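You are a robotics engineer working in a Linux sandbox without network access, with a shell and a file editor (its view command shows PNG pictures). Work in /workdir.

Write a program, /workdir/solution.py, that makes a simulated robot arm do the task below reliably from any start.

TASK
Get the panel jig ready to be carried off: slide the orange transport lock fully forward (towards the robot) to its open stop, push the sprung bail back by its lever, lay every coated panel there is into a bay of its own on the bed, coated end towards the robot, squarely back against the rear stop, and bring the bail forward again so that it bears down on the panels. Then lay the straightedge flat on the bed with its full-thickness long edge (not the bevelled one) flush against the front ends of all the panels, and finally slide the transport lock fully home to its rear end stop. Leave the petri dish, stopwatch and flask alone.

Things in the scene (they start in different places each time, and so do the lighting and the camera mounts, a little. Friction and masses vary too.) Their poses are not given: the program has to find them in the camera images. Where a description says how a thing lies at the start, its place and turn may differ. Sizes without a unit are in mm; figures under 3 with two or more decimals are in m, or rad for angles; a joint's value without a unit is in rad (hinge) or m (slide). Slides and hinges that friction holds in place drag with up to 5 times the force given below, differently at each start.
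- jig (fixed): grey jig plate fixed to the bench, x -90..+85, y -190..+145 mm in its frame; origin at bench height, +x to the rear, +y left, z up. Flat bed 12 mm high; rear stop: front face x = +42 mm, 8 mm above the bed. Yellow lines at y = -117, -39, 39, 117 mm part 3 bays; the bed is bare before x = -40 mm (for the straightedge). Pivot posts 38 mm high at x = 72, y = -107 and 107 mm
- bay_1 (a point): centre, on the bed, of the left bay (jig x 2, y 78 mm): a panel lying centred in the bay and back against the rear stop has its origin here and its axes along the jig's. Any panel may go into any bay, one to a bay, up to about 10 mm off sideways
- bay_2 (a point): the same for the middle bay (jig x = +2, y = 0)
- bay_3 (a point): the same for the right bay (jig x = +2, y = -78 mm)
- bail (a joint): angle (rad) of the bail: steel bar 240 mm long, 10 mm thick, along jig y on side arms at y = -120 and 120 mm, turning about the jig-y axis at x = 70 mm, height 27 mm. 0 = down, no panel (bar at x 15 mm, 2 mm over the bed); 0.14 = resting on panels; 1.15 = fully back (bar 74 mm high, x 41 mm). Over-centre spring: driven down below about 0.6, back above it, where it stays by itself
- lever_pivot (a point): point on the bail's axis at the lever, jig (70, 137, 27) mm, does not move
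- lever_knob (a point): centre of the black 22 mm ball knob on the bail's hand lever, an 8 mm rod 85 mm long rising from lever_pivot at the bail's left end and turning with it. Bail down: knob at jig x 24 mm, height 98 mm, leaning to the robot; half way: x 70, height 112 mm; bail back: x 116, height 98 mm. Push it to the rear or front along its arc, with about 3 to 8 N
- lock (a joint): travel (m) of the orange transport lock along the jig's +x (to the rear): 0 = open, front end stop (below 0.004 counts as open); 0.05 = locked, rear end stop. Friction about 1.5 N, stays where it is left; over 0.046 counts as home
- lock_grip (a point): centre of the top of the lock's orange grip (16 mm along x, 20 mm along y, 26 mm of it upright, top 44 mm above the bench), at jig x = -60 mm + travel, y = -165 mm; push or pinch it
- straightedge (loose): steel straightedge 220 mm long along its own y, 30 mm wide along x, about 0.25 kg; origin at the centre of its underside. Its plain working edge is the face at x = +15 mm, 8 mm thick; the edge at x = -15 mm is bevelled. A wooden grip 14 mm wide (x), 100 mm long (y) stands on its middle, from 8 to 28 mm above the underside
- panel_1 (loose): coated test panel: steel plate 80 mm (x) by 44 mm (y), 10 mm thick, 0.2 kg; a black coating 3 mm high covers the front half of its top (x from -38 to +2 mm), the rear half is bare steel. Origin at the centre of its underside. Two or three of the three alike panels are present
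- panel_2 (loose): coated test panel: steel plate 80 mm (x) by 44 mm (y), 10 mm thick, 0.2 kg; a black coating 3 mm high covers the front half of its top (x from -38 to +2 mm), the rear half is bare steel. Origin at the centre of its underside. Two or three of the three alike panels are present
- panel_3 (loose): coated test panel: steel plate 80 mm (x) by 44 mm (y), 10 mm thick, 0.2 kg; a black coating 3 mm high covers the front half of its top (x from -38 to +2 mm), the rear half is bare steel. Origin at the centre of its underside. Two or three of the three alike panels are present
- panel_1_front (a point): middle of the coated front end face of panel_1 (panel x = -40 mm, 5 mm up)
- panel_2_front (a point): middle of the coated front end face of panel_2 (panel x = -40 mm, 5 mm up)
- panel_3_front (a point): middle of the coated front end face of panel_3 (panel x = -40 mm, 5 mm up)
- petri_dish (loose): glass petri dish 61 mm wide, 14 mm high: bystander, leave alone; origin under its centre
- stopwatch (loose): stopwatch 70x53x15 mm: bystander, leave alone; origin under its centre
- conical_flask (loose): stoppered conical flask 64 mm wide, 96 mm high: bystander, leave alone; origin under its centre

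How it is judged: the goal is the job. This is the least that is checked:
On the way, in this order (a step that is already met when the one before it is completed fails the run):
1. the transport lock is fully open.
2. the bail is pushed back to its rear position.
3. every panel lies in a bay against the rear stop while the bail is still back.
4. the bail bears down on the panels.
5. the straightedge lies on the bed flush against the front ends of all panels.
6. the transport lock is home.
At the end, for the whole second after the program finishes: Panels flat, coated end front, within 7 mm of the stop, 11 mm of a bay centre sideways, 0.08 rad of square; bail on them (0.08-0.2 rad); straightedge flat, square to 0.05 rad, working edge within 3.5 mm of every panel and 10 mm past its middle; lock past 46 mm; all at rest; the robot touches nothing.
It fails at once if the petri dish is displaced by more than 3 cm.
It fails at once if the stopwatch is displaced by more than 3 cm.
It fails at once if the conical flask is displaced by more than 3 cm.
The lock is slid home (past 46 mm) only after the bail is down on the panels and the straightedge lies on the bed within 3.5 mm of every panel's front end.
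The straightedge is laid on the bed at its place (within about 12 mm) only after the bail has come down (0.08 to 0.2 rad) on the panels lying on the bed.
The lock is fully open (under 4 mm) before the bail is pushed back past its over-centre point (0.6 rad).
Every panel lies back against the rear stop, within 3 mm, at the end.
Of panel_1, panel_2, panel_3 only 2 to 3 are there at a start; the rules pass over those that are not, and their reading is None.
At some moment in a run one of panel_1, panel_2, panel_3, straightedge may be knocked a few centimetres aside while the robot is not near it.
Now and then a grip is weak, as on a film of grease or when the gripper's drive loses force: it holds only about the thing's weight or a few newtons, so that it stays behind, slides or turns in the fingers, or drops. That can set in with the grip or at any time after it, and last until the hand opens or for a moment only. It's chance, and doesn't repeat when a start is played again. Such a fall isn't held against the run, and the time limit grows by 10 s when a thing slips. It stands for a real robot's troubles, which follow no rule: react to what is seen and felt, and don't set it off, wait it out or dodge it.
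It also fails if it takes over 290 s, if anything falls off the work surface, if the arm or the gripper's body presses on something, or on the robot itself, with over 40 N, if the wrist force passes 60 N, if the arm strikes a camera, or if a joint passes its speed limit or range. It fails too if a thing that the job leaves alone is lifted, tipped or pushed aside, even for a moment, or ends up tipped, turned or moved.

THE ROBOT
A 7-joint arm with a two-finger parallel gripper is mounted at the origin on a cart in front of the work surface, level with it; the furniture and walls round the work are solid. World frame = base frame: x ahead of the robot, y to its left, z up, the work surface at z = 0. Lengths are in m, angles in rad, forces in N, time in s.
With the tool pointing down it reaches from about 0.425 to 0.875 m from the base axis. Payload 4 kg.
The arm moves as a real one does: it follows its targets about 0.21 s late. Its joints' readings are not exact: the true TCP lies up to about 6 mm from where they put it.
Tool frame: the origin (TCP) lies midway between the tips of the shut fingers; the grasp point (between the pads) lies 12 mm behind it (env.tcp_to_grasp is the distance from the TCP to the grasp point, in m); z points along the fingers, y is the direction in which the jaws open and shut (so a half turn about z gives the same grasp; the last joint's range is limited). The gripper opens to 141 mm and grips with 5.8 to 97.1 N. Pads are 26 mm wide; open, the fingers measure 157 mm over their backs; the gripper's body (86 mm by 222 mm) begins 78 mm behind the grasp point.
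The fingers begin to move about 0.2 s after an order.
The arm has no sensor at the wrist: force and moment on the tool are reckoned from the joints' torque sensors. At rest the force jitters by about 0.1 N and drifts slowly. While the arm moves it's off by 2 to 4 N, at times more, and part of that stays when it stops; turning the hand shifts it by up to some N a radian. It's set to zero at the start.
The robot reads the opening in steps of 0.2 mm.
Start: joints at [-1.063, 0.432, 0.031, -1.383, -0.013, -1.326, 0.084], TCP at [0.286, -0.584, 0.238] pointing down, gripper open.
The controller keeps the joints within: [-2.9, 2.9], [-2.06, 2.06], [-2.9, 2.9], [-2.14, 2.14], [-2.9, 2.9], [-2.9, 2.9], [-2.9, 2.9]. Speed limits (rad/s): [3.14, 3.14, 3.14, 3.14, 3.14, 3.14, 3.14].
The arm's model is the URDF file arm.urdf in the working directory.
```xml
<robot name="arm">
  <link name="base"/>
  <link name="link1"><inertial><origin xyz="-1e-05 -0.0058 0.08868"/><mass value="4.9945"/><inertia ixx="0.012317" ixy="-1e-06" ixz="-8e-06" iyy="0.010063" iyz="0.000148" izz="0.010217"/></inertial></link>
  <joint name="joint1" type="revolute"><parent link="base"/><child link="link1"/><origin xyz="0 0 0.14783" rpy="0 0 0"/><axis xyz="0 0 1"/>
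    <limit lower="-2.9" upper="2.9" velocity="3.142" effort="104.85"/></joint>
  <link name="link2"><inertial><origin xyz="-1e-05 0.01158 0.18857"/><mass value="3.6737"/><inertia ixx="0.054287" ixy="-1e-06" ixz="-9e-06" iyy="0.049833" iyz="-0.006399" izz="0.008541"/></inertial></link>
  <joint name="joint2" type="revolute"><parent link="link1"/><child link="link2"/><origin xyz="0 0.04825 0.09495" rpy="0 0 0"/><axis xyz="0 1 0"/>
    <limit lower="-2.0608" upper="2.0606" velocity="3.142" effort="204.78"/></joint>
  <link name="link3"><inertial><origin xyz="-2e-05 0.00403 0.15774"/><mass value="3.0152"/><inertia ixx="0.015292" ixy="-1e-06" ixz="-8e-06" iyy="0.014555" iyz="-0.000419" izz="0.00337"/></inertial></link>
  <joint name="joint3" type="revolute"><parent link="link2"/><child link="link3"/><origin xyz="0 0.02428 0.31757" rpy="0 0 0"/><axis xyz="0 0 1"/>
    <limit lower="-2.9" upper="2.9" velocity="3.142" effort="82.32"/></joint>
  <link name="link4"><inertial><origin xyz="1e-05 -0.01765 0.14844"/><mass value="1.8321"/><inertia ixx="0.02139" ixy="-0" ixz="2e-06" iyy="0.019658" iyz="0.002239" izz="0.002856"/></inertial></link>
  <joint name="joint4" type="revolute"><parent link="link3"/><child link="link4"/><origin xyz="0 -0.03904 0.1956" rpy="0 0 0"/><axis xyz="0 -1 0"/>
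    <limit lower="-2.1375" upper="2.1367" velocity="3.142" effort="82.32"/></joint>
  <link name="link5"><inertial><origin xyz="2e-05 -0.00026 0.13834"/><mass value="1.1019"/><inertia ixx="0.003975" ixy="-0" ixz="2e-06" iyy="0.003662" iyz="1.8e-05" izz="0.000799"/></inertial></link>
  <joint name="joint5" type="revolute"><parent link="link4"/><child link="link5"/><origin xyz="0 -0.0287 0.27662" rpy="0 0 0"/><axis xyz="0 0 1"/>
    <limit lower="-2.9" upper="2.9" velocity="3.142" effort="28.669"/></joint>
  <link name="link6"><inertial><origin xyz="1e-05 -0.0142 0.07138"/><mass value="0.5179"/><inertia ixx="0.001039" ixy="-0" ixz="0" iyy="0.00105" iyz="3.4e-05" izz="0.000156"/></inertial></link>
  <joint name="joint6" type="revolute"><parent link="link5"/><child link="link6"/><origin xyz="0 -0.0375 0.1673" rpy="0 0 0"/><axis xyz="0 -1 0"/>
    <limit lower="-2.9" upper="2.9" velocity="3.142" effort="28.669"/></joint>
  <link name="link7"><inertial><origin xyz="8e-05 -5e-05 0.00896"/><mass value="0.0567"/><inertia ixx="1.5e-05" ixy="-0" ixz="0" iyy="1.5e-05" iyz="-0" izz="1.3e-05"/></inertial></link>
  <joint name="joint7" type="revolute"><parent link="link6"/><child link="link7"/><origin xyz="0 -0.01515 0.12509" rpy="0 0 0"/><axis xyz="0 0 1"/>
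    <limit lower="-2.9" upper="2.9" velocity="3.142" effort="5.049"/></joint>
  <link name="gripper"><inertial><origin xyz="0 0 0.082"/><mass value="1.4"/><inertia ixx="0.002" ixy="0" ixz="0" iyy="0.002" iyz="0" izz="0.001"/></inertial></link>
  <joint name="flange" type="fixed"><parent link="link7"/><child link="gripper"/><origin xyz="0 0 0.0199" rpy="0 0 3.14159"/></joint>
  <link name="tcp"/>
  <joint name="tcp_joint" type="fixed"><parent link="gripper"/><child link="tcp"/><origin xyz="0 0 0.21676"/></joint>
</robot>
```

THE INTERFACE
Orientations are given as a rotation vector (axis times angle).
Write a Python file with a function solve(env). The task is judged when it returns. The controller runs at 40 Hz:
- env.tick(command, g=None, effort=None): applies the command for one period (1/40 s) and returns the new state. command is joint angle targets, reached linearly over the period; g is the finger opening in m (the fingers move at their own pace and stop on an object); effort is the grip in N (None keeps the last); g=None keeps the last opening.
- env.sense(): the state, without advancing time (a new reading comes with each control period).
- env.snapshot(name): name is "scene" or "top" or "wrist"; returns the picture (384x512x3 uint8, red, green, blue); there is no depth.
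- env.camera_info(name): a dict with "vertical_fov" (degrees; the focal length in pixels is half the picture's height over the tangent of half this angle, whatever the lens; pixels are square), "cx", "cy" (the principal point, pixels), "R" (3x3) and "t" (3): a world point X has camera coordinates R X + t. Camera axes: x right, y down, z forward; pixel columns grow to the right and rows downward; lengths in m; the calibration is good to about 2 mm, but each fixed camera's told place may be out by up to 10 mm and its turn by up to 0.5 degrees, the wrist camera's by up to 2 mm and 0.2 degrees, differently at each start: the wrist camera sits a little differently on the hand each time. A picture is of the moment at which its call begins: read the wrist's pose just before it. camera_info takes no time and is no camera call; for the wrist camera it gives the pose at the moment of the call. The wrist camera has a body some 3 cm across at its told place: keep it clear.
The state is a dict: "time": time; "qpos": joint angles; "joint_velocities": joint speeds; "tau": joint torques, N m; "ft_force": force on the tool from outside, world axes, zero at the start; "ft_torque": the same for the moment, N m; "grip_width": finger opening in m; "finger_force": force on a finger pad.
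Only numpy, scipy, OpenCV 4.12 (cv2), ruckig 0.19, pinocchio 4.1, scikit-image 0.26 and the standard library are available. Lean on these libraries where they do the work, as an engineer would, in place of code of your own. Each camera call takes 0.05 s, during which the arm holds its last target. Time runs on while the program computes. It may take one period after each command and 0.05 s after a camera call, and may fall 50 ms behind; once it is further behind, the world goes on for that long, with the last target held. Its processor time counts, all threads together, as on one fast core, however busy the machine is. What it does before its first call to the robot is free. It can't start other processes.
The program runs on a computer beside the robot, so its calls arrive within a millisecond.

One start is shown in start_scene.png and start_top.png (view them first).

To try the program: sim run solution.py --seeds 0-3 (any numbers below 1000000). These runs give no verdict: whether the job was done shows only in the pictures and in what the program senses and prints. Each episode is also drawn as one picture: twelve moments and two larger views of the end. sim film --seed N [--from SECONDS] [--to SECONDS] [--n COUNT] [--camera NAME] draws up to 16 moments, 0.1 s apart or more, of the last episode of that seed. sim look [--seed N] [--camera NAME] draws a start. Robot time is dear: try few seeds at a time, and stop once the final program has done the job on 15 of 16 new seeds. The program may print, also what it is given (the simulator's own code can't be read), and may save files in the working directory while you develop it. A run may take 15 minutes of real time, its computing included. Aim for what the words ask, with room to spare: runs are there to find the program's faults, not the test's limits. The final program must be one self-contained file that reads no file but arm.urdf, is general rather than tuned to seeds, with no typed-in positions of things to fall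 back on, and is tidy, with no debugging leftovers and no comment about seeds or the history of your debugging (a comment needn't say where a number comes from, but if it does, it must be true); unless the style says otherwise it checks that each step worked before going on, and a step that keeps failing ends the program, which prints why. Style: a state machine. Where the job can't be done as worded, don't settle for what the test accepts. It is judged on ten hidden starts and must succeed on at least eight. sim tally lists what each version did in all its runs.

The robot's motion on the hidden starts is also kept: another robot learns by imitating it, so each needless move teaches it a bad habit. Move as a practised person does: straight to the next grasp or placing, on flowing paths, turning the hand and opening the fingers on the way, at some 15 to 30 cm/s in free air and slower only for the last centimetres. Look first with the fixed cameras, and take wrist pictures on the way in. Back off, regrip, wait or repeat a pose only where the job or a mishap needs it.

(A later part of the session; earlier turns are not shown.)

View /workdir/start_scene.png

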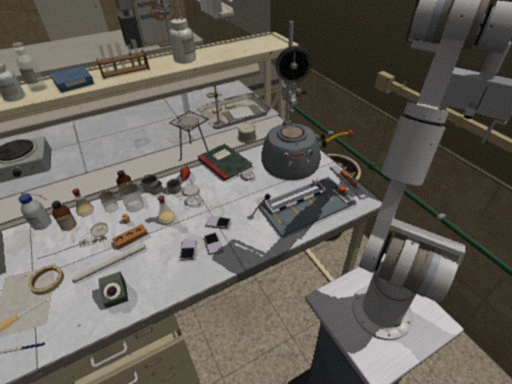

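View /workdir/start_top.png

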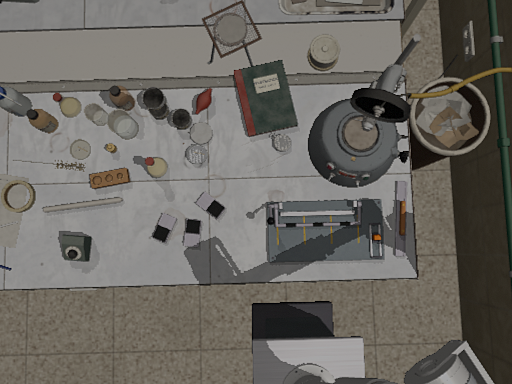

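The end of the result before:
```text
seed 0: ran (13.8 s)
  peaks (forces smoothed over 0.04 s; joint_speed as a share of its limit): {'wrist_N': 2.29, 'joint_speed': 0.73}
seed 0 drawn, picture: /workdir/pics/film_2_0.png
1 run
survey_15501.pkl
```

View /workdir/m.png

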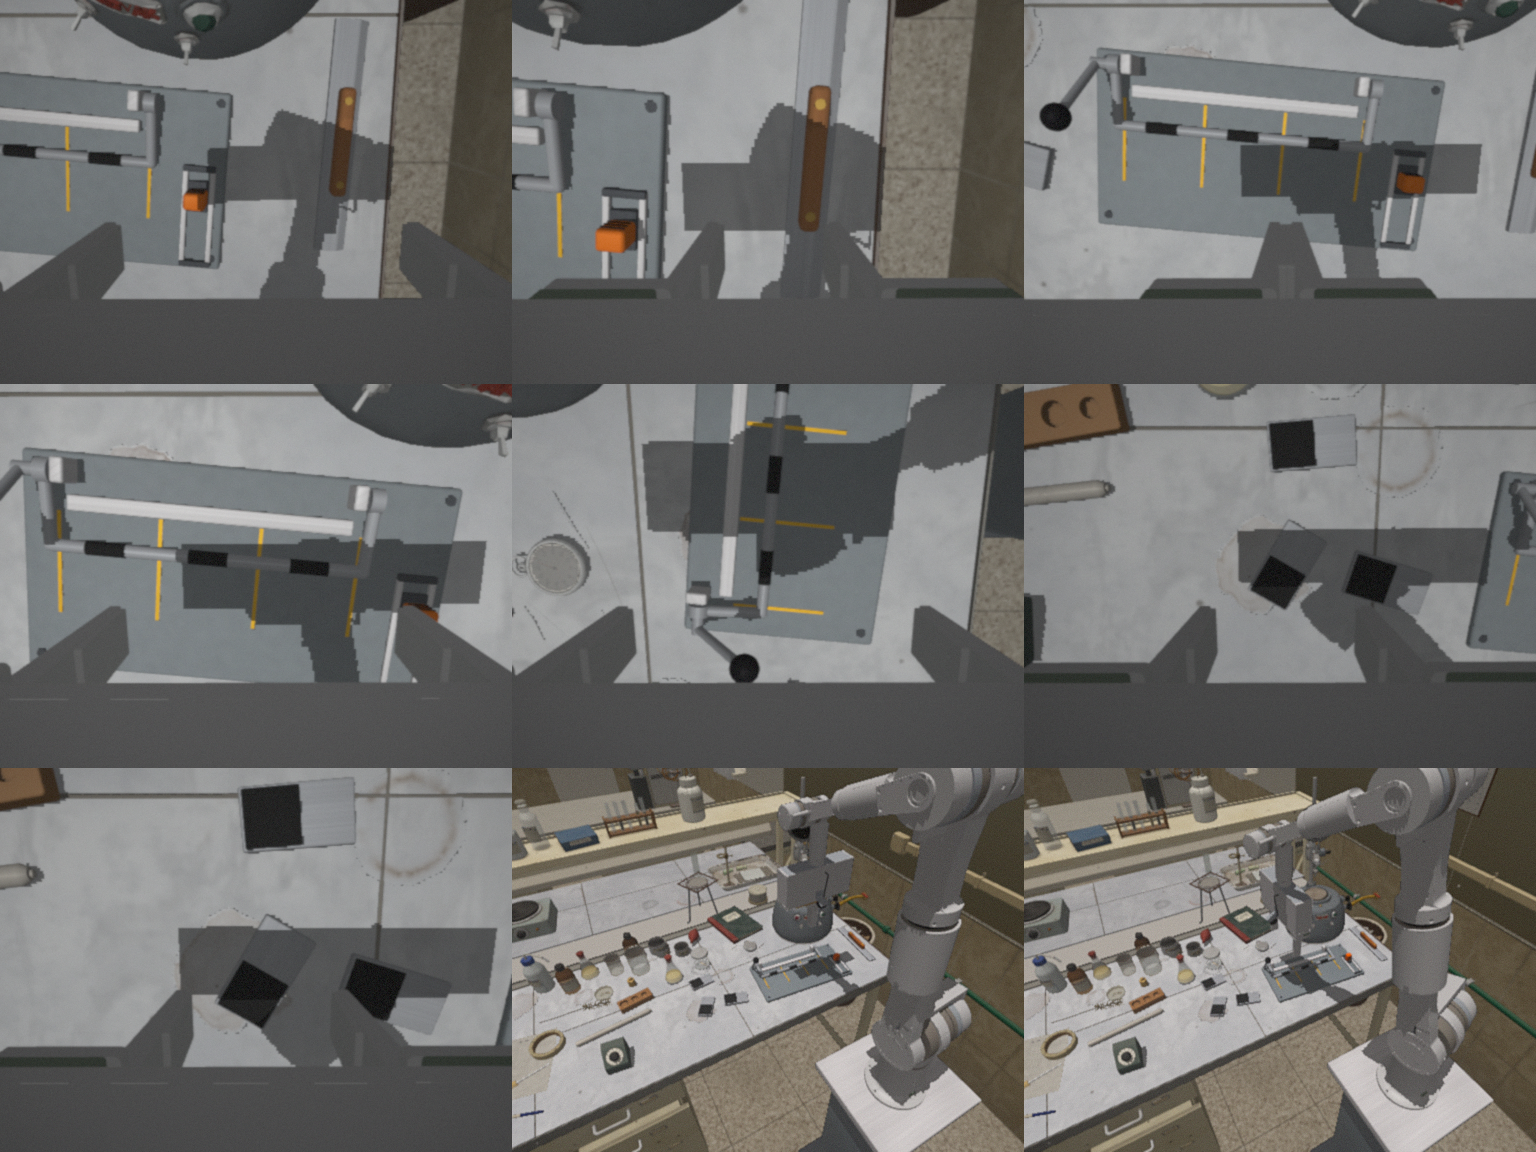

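```bash
cd /workdir; cat > dev/v1.py <<'E'
import pickle,glob,cv2,numpy as np
np.set_printoptions(precision=4,suppress=True,linewidth=150)
shots,log=pickle.load(open(glob.glob('data/survey*')[0],'rb'))
w=[s for s in shots if s['n']=='wrist']
def up(im,b,k): return cv2.resize(np.clip(im[b[1]:b[3],b[0]:b[2],::-1]*1.4,0,255).astype('uint8'),None,fx=k,fy=k,interpolation=cv2.INTER_CUBIC)
cv2.imwrite('m.png',np.vstack([up(w[2]['im'],(0,0,512,300),3),up(w[4]['im'],(0,30,512,300),3)]))
for s in w:
    R=s['c']['R'];t=s['c']['t'];C=np.eye(4);C[:3,:3]=R.T;C[:3,3]=-R.T@t
    print((np.linalg.inv(s['T'])@C)[:3,3], s['T'][:3,3])
for x,q,s,T in log[::6]: print('%.2f'%s['time'],x[:3],(T[:3,3]-x[:3])*1e3,s['ft_force'].round(1),round(s['grip_width'],4))
E
python dev/v1.py
```

View /workdir/m.png

```text
[ 0.0704 -0.0005 -0.1966] [ 0.4686 -0.2032  0.2023]
[ 0.0704 -0.0005 -0.1966] [ 0.4698 -0.2005  0.2004]
[ 0.0704 -0.0005 -0.1966] [ 0.471  -0.2481  0.1006]
[ 0.0704 -0.0005 -0.1966] [ 0.4596 -0.0196  0.2193]
[ 0.0704 -0.0005 -0.1966] [ 0.4806 -0.0201  0.1308]
[ 0.0704 -0.0005 -0.1966] [0.4994 0.0992 0.1693]
[ 0.0704 -0.0005 -0.1966] [0.4999 0.3598 0.1999]
[ 0.0704 -0.0005 -0.1966] [0.5001 0.3603 0.1105]
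0.12 [ 0.2865 -0.582   0.2361] [ 0.0037 -0.0051  0.0186] [ 0. -0.  0.] 0.1406
0.28 [ 0.2874 -0.5803  0.2359] [-1.1103 -1.8103  0.4833] [ 0.  -0.3  0.1] 0.1406
0.42 [ 0.2912 -0.5722  0.2351] [-5.3143 -8.7596  0.7783] [-0.7 -1.1  0. ] 0.1406
0.57 [ 0.2995 -0.5549  0.2335] [ -9.3725 -18.9808   1.6386] [-0.9 -0.8 -1. ] 0.1406
0.72 [ 0.3127 -0.5275  0.2309] [-14.4851 -31.372    2.9066] [-0.9 -0.5 -0.9] 0.1406
0.88 [ 0.3303 -0.4908  0.2275] [-20.6948 -44.1936   4.3746] [-1.6 -0.4  0.1] 0.1406
1.02 [ 0.3514 -0.447   0.2233] [-25.3695 -54.8285   5.6355] [-1.2  0.  -0.4] 0.1406
1.18 [ 0.3744 -0.3991  0.2188] [-28.0606 -61.7213   6.4947] [-3.1 -0.4 -0.3] 0.1406
1.32 [ 0.3976 -0.3506  0.2142] [-28.7826 -64.1976   6.8842] [-4.9 -0.3  0.2] 0.1406
1.48 [ 0.4195 -0.3051  0.2099] [-27.4076 -61.8131   6.7506] [-5.3 -0.3 -0.6] 0.1406
1.62 [ 0.4384 -0.2658  0.2062] [-22.6453 -52.8817   6.1381] [-5.7 -0.5 -0.5] 0.1406
1.77 [ 0.4531 -0.2351  0.2033] [-18.2008 -42.1694   5.1572] [-6.5 -0.7 -1.6] 0.1406
1.93 [ 0.4631 -0.2144  0.2014] [-12.8148 -29.3097   3.934 ] [-6.3 -1.3 -1.3] 0.1406
2.08 [ 0.4683 -0.2035  0.2003] [ -7.174  -16.0501   2.7899] [-7.9 -1.6 -1.6] 0.1406
2.23 [ 0.4699 -0.2001  0.2   ] [-2.707  -6.0969  2.3879] [-8.5 -1.7 -1.7] 0.1406
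2.42 [ 0.47 -0.2   0.2 ] [-0.3915 -1.1695  2.0696] [-8.8 -2.2 -1.6] 0.1406
2.58 [ 0.47 -0.2   0.2 ] [-0.2185 -0.706   1.0897] [-8.7 -2.4 -1.5] 0.1406
2.73 [ 0.47 -0.2   0.2 ] [-0.1946 -0.5628  0.4345] [-8.6 -2.4 -1.6] 0.1406
2.92 [ 0.47   -0.2011  0.1978] [-0.1105  0.696   2.2308] [-8.5 -2.4 -1.4] 0.1406
3.08 [ 0.47   -0.2085  0.1829] [ 0.3362  7.7226 14.7222] [-7.8 -1.6 -0.9] 0.1347
3.23 [ 0.47   -0.2224  0.1552] [ 0.4948 15.8643 30.6374] [-8.  -2.6  0.3] 0.1146
3.38 [ 0.47   -0.2374  0.1253] [ 0.191  19.2078 37.2759] [-8.6 -3.  -0.1] 0.0935
3.52 [ 0.47   -0.2473  0.1054] [-0.0747 15.375  29.5732] [-9.  -1.9 -0.6] 0.0721
3.67 [ 0.47 -0.25  0.1 ] [-1.123   5.0516 13.3086] [-8.6 -2.6 -1.7] 0.0528
3.83 [ 0.47 -0.25  0.1 ] [-1.9107 -0.0257  3.6123] [-8.5 -2.9 -1.3] 0.05
3.98 [ 0.47 -0.25  0.1 ] [0.6395 1.6315 1.1206] [-8.8 -2.9 -0.9] 0.05
4.17 [ 0.47 -0.25  0.1 ] [0.6264 1.1177 0.3476] [-8.8 -2.5 -0.7] 0.05
4.33 [ 0.4698 -0.2455  0.1024] [ 0.2124 -4.3505 -2.1824] [-8.5 -2.5 -0.9] 0.05
4.47 [ 0.469  -0.2262  0.1124] [ -0.6342 -23.272  -12.436 ] [-8.1 -4.2 -1.8] 0.0379
4.62 [ 0.4674 -0.1903  0.1311] [ -1.0641 -44.5621 -22.4245] [-8.9 -4.2 -1.1] 0.0171
4.78 [ 0.4654 -0.1433  0.1557] [  3.5403 -56.249  -30.3457] [-7.9 -4.3 -1.3] 0.0013
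4.92 [ 0.4632 -0.0945  0.1811] [  4.4676 -62.8131 -33.3038] [-8.4 -3.3 -1.1] 0.0004
5.08 [ 0.4615 -0.0541  0.2022] [  4.9112 -54.6866 -30.2259] [-7.9 -4.   0. ] 0.0004
5.22 [ 0.4604 -0.029   0.2153] [  1.0731 -36.1312 -23.3655] [-8.6 -3.   0.8] 0.0004
5.38 [ 0.46   -0.0204  0.2198] [ -1.1184 -15.8517 -12.7553] [-8.5 -1.5  0.1] 0.0004
5.53 [ 0.46 -0.02  0.22] [-1.3727 -2.6531 -4.8605] [-8.2 -2.8 -0.2] 0.0004
5.67 [ 0.46 -0.02  0.22] [-0.7464  0.767  -1.8116] [-8.2 -2.9 -0.6] 0.0004
5.83 [ 0.46 -0.02  0.22] [-0.4633  0.4409 -0.7784] [-8.3 -3.1 -0.8] 0.0004
6.12 [ 0.4606 -0.02    0.2173] [-0.7477 -0.0221  2.487 ] [-8.2 -3.  -1. ] 0.0004
6.28 [ 0.4645 -0.02    0.1997] [-3.8271  0.0624 19.9249] [-9.3 -2.7 -0.2] 0.0063
6.42 [ 0.4712 -0.02    0.1697] [-5.1139  0.1609 36.6525] [-8.5 -2.8  0.7] 0.0263
6.58 [ 0.4772 -0.02    0.1425] [-6.5562  0.4728 38.0492] [-8.5 -2.4 -0.1] 0.0475
6.72 [ 0.4799 -0.02    0.1306] [-3.7134  0.7874 23.8673] [-7.9 -1.8 -1.2] 0.0688
6.88 [ 0.48 -0.02  0.13] [-0.035   0.6711  8.3699] [-8.8 -1.7 -1.5] 0.0902
7.03 [ 0.48 -0.02  0.13] [0.8984 0.1085 2.6048] [-9.  -2.2 -1. ] 0.1115
7.17 [ 0.48 -0.02  0.13] [ 0.609  -0.0496  0.9262] [-9.1 -1.9 -0.5] 0.1327
7.38 [ 0.4801 -0.0193  0.1302] [ 0.1535 -0.819   0.03  ] [-8.8 -2.  -0.6] 0.1404
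7.53 [ 0.4811 -0.0134  0.1322] [-0.8451 -6.6384 -1.9887] [-8.4 -1.9 -0.5] 0.1406
7.67 [0.4834 0.0001 0.1367] [ -3.9891 -18.8089  -6.4641] [-7.9 -2.  -1.1] 0.1406
7.83 [0.4867 0.0203 0.1434] [ -8.1199 -27.4582 -10.8102] [-6.9 -0.6 -1.1] 0.1406
7.97 [0.4907 0.044  0.1513] [ -8.6729 -33.7346 -13.2853] [-5.7 -1.  -0.7] 0.1406
8.12 [0.4945 0.067  0.159 ] [ -8.3683 -35.037  -13.427 ] [-3.4  0.6 -0.2] 0.1406
8.28 [0.4975 0.0852 0.1651] [ -7.0814 -30.6676 -11.0419] [-1.5  0.1  0.4] 0.1406
8.43 [0.4994 0.0961 0.1687] [ -5.2605 -19.7528  -8.1449] [ 0.3 -0.4  0.2] 0.1406
8.57 [0.5    0.0998 0.1699] [ -3.09   -10.1504  -5.0012] [ 2.2 -0.5 -0.5] 0.1406
8.72 [0.5  0.1  0.17] [-2.2554 -3.672  -2.9752] [ 2.6 -1.1 -0.3] 0.1406
8.88 [0.5  0.1  0.17] [-1.6397 -1.5701 -1.8108] [ 2.7 -0.9 -0.7] 0.1406
9.03 [0.5  0.1  0.17] [-0.6892 -0.839  -0.7805] [ 2.5 -1.5 -0.5] 0.1406
9.28 [0.5    0.1013 0.1702] [-0.1134 -1.7886 -0.3146] [ 2.4 -1.5 -0.3] 0.1406
9.43 [0.5    0.1119 0.1714] [  0.0748 -11.6628  -1.2618] [ 2.2 -1.6 -0.5] 0.1347
9.57 [0.5    0.1369 0.1743] [  0.044  -33.3905  -2.9101] [ 2.8 -4.2 -0.5] 0.1146
9.72 [0.5    0.1752 0.1787] [ -0.389 -48.959  -5.058] [ 1.8 -2.6 -0.8] 0.0935
9.88 [0.5    0.2219 0.1841] [  0.1523 -61.2808  -6.5979] [ 0.2 -1.4  0.1] 0.0734
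10.03 [0.5    0.2699 0.1896] [  0.8763 -66.44    -7.1634] [-3.   0.3 -1.3] 0.0701
10.18 [0.5    0.3117 0.1944] [  1.3727 -61.9175  -6.628 ] [-3.5 -0.1 -0.7] 0.0699
10.32 [0.5    0.3414 0.1979] [  1.6286 -46.1056  -5.2378] [-5.4 -0.7  0.2] 0.0699
10.47 [0.5    0.3566 0.1996] [  0.2091 -26.5148  -3.292 ] [-6.5 -0.6 -0.6] 0.0699
10.62 [0.5  0.36 0.2 ] [-0.4226 -9.8074 -1.5487] [-7.8 -1.8  0.1] 0.0699
10.78 [0.5  0.36 0.2 ] [-0.6807 -1.8874 -0.6274] [-8.4 -2.5  0.3] 0.0699
10.93 [0.5  0.36 0.2 ] [-0.3577 -0.3458 -0.2116] [-8.4 -2.7  0.3] 0.0699
11.18 [0.5  0.36 0.2 ] [-0.0279 -0.0752  0.0216] [-8.5 -2.8  0. ] 0.0699
11.32 [0.5    0.36   0.1952] [ 0.0032 -0.0581  4.7569] [-8.5 -2.8  0. ] 0.0699
11.47 [0.5    0.36   0.1773] [ 0.4715  0.3015 20.2766] [-8.5 -2.8  0.8] 0.0699
11.62 [0.5    0.36   0.1503] [ 1.0331  0.7988 32.227 ] [-8.6 -2.4  0.9] 0.0699
11.78 [0.5    0.36   0.1253] [ 0.4476  0.512  33.213 ] [-7.9 -2.9 -0.1] 0.0699
11.93 [0.5    0.36   0.1119] [ 0.152   0.3136 22.4598] [-7.  -2.7 -0.9] 0.0699
12.07 [0.5  0.36 0.11] [-0.1161  0.122   8.2331] [-7.5 -2.9 -1.6] 0.0699
12.22 [0.5  0.36 0.11] [-0.0184  0.1996  2.3027] [-7.7 -2.8 -1. ] 0.0699
12.38 [0.5  0.36 0.11] [0.0676 0.2702 0.8122] [-8.1 -2.5 -0.6] 0.0699
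```

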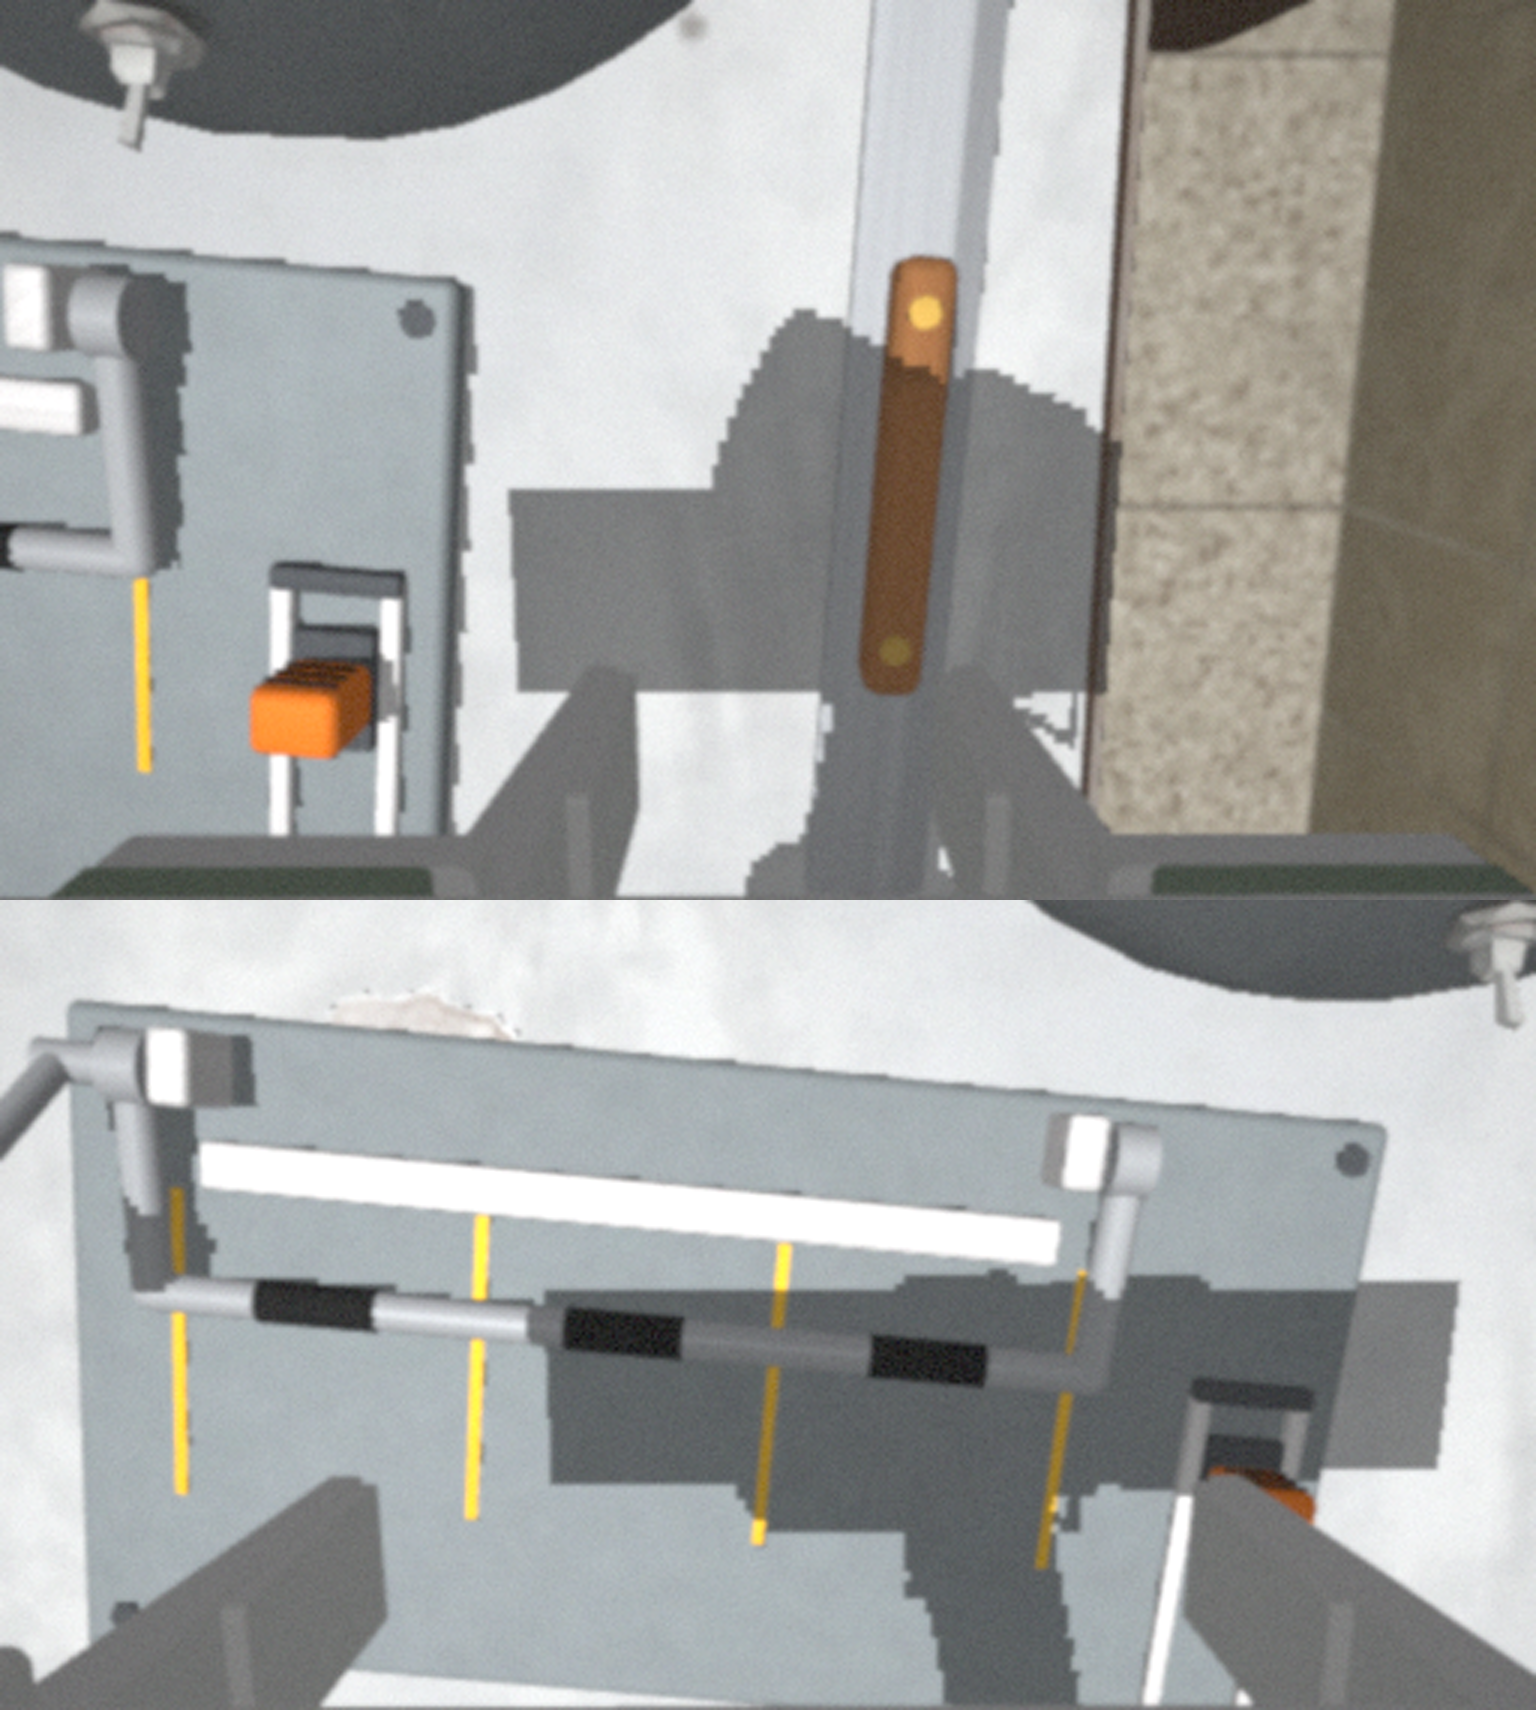

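```bash
cd /workdir; cat > dev/v2.py <<'E'
import pickle,glob,cv2,numpy as np
from scipy.optimize import least_squares
np.set_printoptions(precision=4,suppress=True,linewidth=150)
shots,log=pickle.load(open(glob.glob('data/survey*')[0],'rb'))
w=[s for s in shots if s['n']=='wrist']; sc=[s for s in shots if s['n']=='scene']
def P(c):
    f=192/np.tan(np.radians(c['vertical_fov'])/2); return np.array([[f,0,c['cx']],[0,f,c['cy']],[0,0,1]])@np.c_[c['R'],c['t']]
def T(p):
    c,s=np.cos(p[3]),np.sin(p[3]); return np.array([[c,-s,0,p[0]],[s,c,0,p[1]],[0,0,1,p[2]],[0,0,0,1]])
def rect(s,p,z,x0,x1,y0,y1,r):
    A=np.array([[0,-r,x1],[-r,0,y1],[0,0,z],[0,0,1]]); H=P(s['c'])@T(p)@A
    return cv2.warpPerspective(s['im'],H,(int((y1-y0)/r),int((x1-x0)/r)),flags=cv2.WARP_INVERSE_MAP|cv2.INTER_CUBIC)
s=w[4]; im=s['im'].astype(float); Y=(np.minimum(im[...,0],im[...,1])-im[...,2])/(im.sum(2)/3+10)
v,u=np.nonzero((Y>.35)&(im[...,1]>.62*im[...,0])); 
def back(s,p,z,u,v):
    M=P(s['c'])@T(p); H=np.c_[M[:,0],M[:,1],M[:,2]*z+M[:,3]]; q=np.linalg.solve(H,np.c_[u,v,np.ones(len(u))].T); return (q[:2]/q[2]).T
def res(p):
    q=back(s,[.53,*p],.012,u,v); L=np.array([-.117,-.039,.039,.117]); d=q[:,1:2]-L; return d[np.arange(len(d)),abs(d).argmin(1)]*1e3
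r=least_squares(res,[0,0,-.08],loss='soft_l1'); print(r.x,np.std(r.fun)); p=[.53,*r.x]
q=back(s,p,.012,u,v); 
for L in [-.117,-.039,.039,.117]: k=abs(q[:,1]-L)<.003; print(L,q[k,0].min(),q[k,0].max(),q[k,1].mean())
a=rect(s,p,.012,-.11,.11,-.2,.17,.00025); b=rect(s,p,.02,-0.0,.11,-.2,.17,.00025)
g=np.vstack([a,b])[...,::-1].copy()
for k in range(0,1480,40): cv2.line(g,(k,0),(k,8 if (k+120)%200 else 20),(0,0,255),1)
for k in range(0,1320,40): cv2.line(g,(0,k),(12,k),(0,0,255),1)
cv2.imwrite('m.png',g)
cv2.imwrite('m2.png',np.hstack([cv2.resize(x['im'][0:210,170:390,::-1],None,fx=3,fy=3,interpolation=cv2.INTER_CUBIC) for x in sc[1:]]))
E
python dev/v2.py
```

View /workdir/m.png

View /workdir/m2.png

```text
[ 0.0175 -0.0014 -0.0913] 0.8798702201243006
-0.117 -0.09131583951762297 -0.01002098645449534 -0.11693320472134598
-0.039 -0.09146202892647172 -0.009954849490489623 -0.03909077677862934
0.039 -0.09074935134513015 -0.009402337458689364 0.03898203982435876
0.117 -0.09104349390466193 -0.009547815798609662 0.11703000001039812
```

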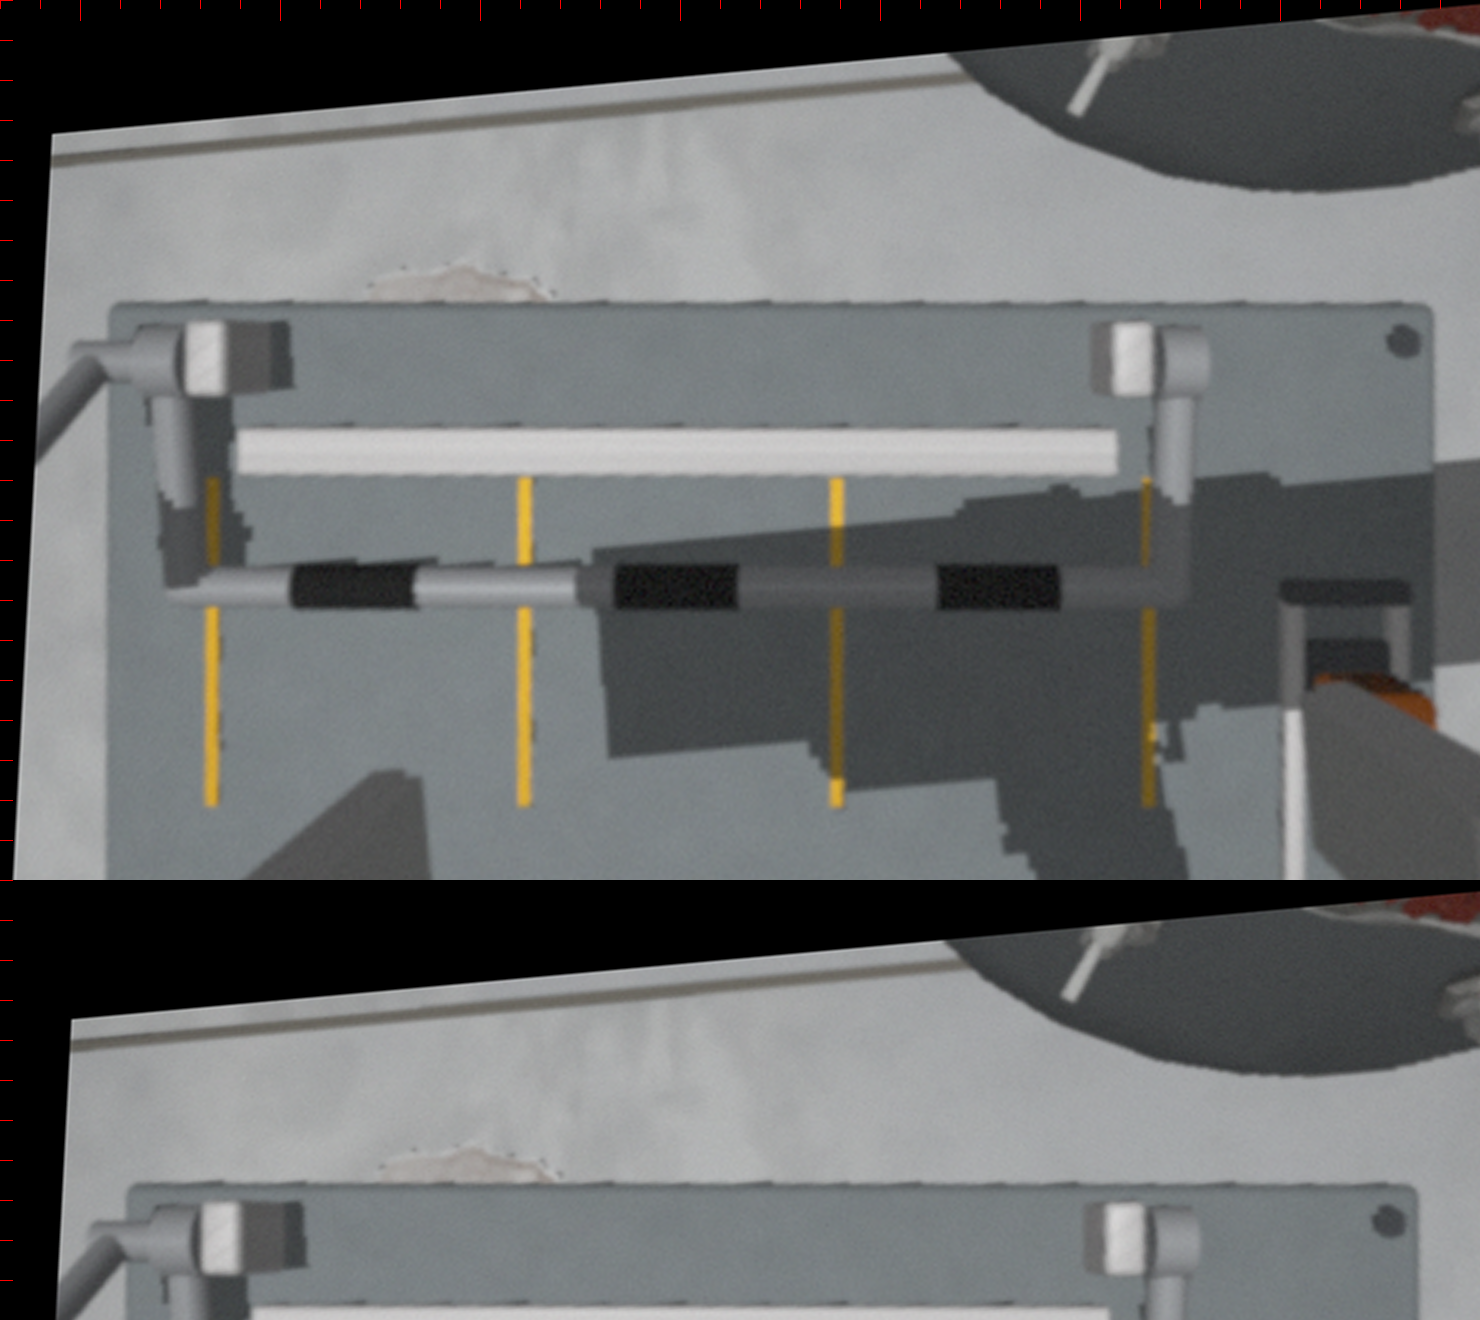

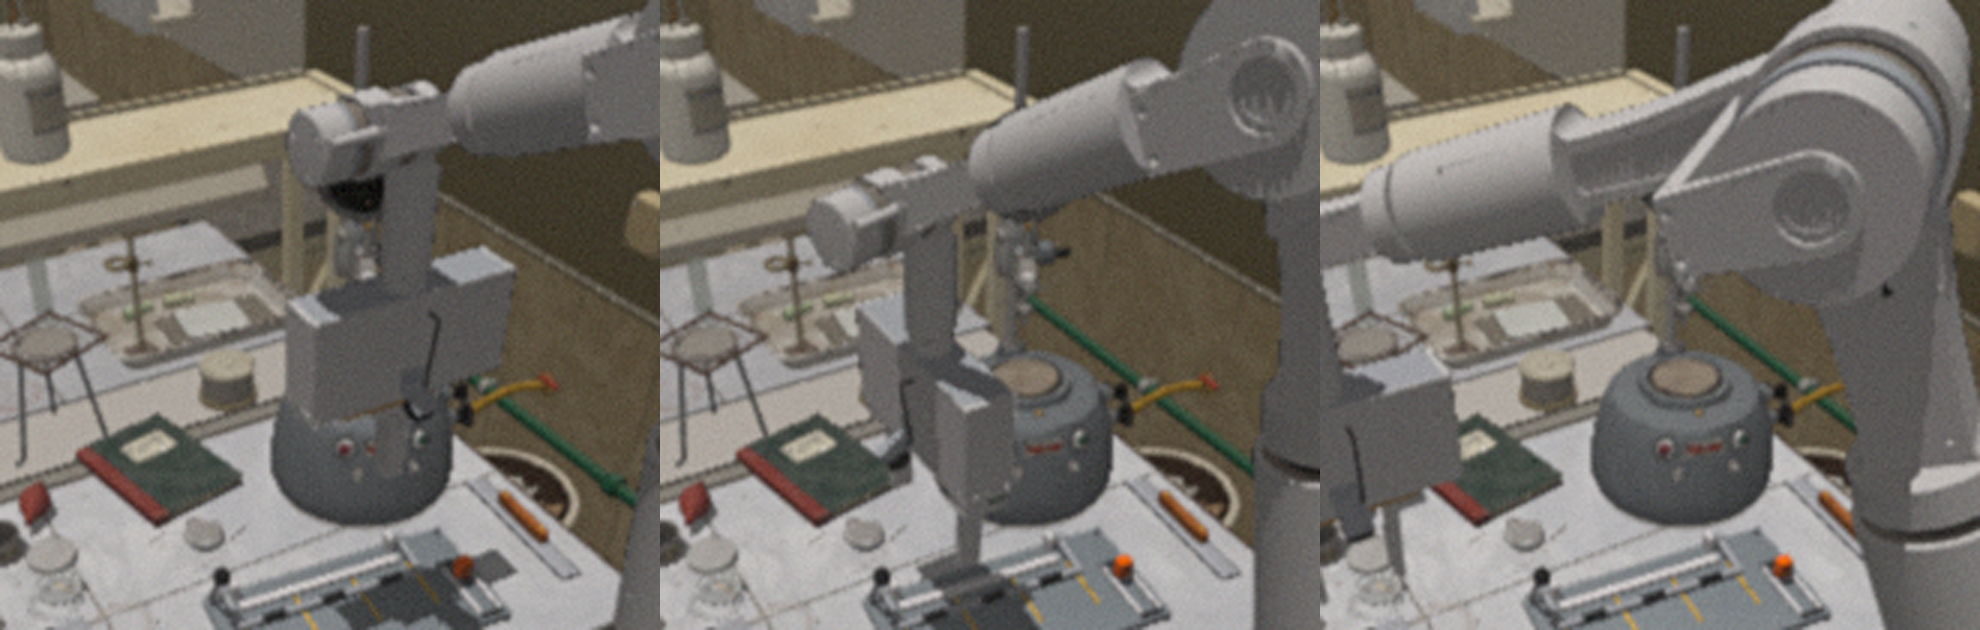

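```bash
cd /workdir; mkdir -p data/starts; cat > dev/probe2.py <<'E'
import pickle, time
def solve(env):
    d={n:(env.camera_info(n),env.snapshot(n)) for n in ('top','scene')}
    pickle.dump(d,open('data/starts/%.6f.pkl'%d['top'][0]['cx'],'wb'))
    print('%.6f'%d['top'][0]['cx'])
E
time sim run dev/probe2.py --seeds 0-35 > data/starts.txt; tail -5 data/starts.txt; ls data/starts | wc -l
```

```text
seed 35: ran (1.4 s)
  peaks (forces smoothed over 0.04 s; joint_speed as a share of its limit): {'wrist_N': 0.04, 'joint_speed': 0.0}
  printed:
    260.188876
36 run
1

real	0m56.602s
user	0m0.036s
sys	0m0.008s
```

```bash
cd /workdir; rm data/starts/*; sed -i "s/d\['top'\]\[0\]\['cx'\]/d['top'][0]['t'][0]/g" dev/probe2.py; sim run dev/probe2.py --seeds 0-35 > data/starts.txt; python - <<'E'
import re,os
t=open('/workdir/data/starts.txt').read()
for s,k in re.findall(r'seed (\d+): ran.*?printed:\s+(\S+)',t,re.S): os.rename(f'/workdir/data/starts/{k}.pkl',f'/workdir/data/starts/s{int(s):03d}.pkl')
E
ls data/starts | wc -l
cat > dev/v3.py <<'E'
import pickle,glob,cv2,numpy as np
def P(c):
    f=192/np.tan(np.radians(c['vertical_fov'])/2); return np.array([[f,0,c['cx']],[0,f,c['cy']],[0,0,1]])@np.c_[c['R'],c['t']]
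def rect(s,z,x0,x1,y0,y1,r):
    A=np.array([[0,-r,x1],[-r,0,y1],[0,0,z],[0,0,1]]); H=P(s[0])@A
    return cv2.warpPerspective(s[1],H,(int((y1-y0)/r),int((x1-x0)/r)),flags=cv2.WARP_INVERSE_MAP|cv2.INTER_CUBIC)
rows=[]
for s in (13,17,20,23):
    d=pickle.load(open(f'data/starts/s{s:03d}.pkl','rb'))
    rows.append(np.hstack([rect(d[n],.012,.3,.8,-.4,.6,.00125) for n in ('top','scene')]))
cv2.imwrite('m.png',np.clip(np.vstack(rows)[...,::-1]*1.3,0,255))
E
python dev/v3.py
```

View /workdir/m.png

```text
36
[ WARN:0@0.974] global loadsave.cpp:1063 imwrite_ Unsupported depth image for selected encoder is fallbacked to CV_8U.
```

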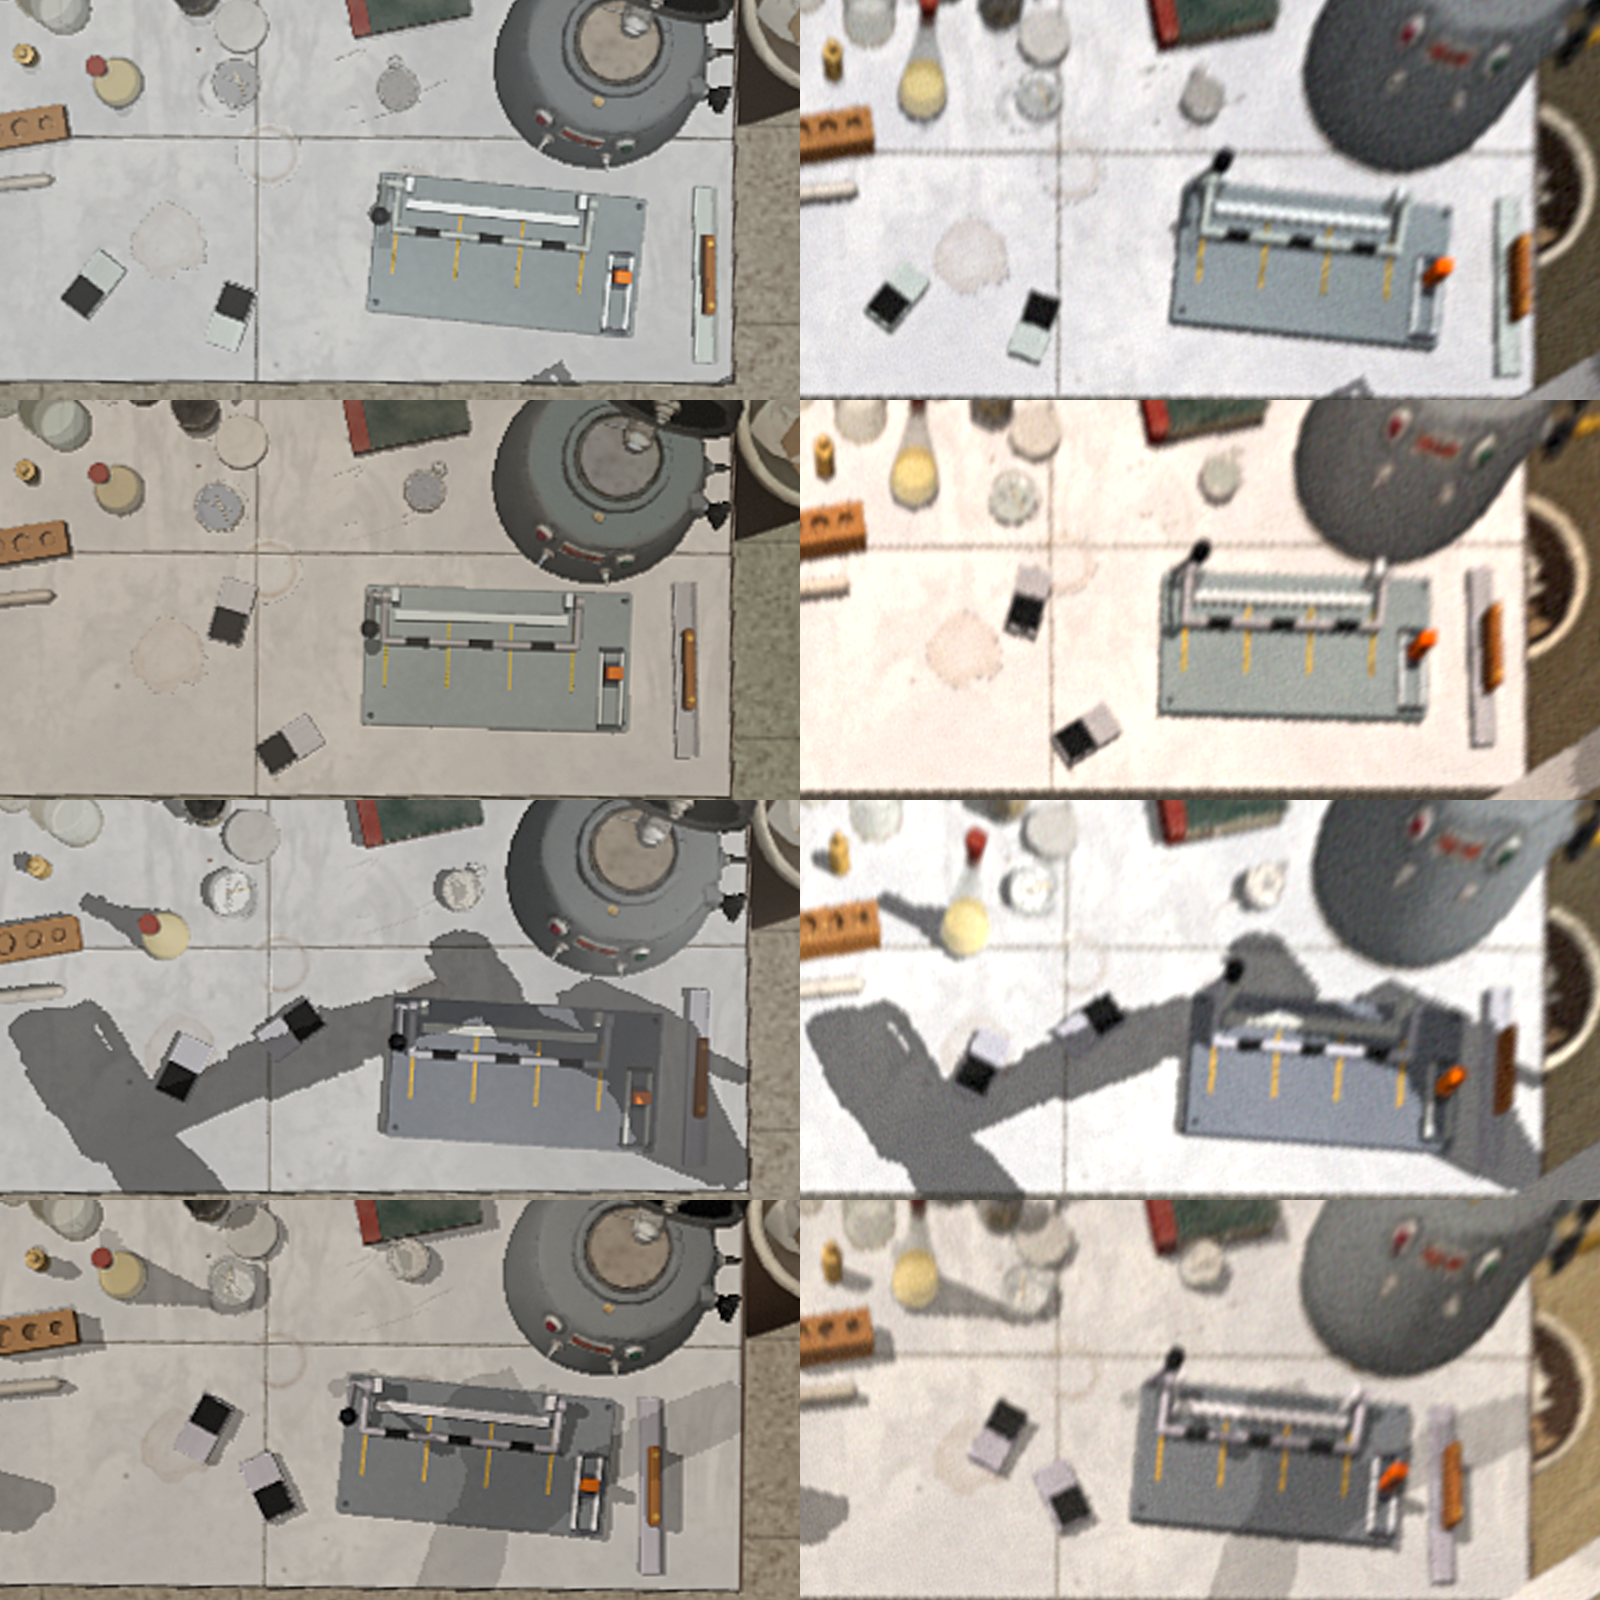

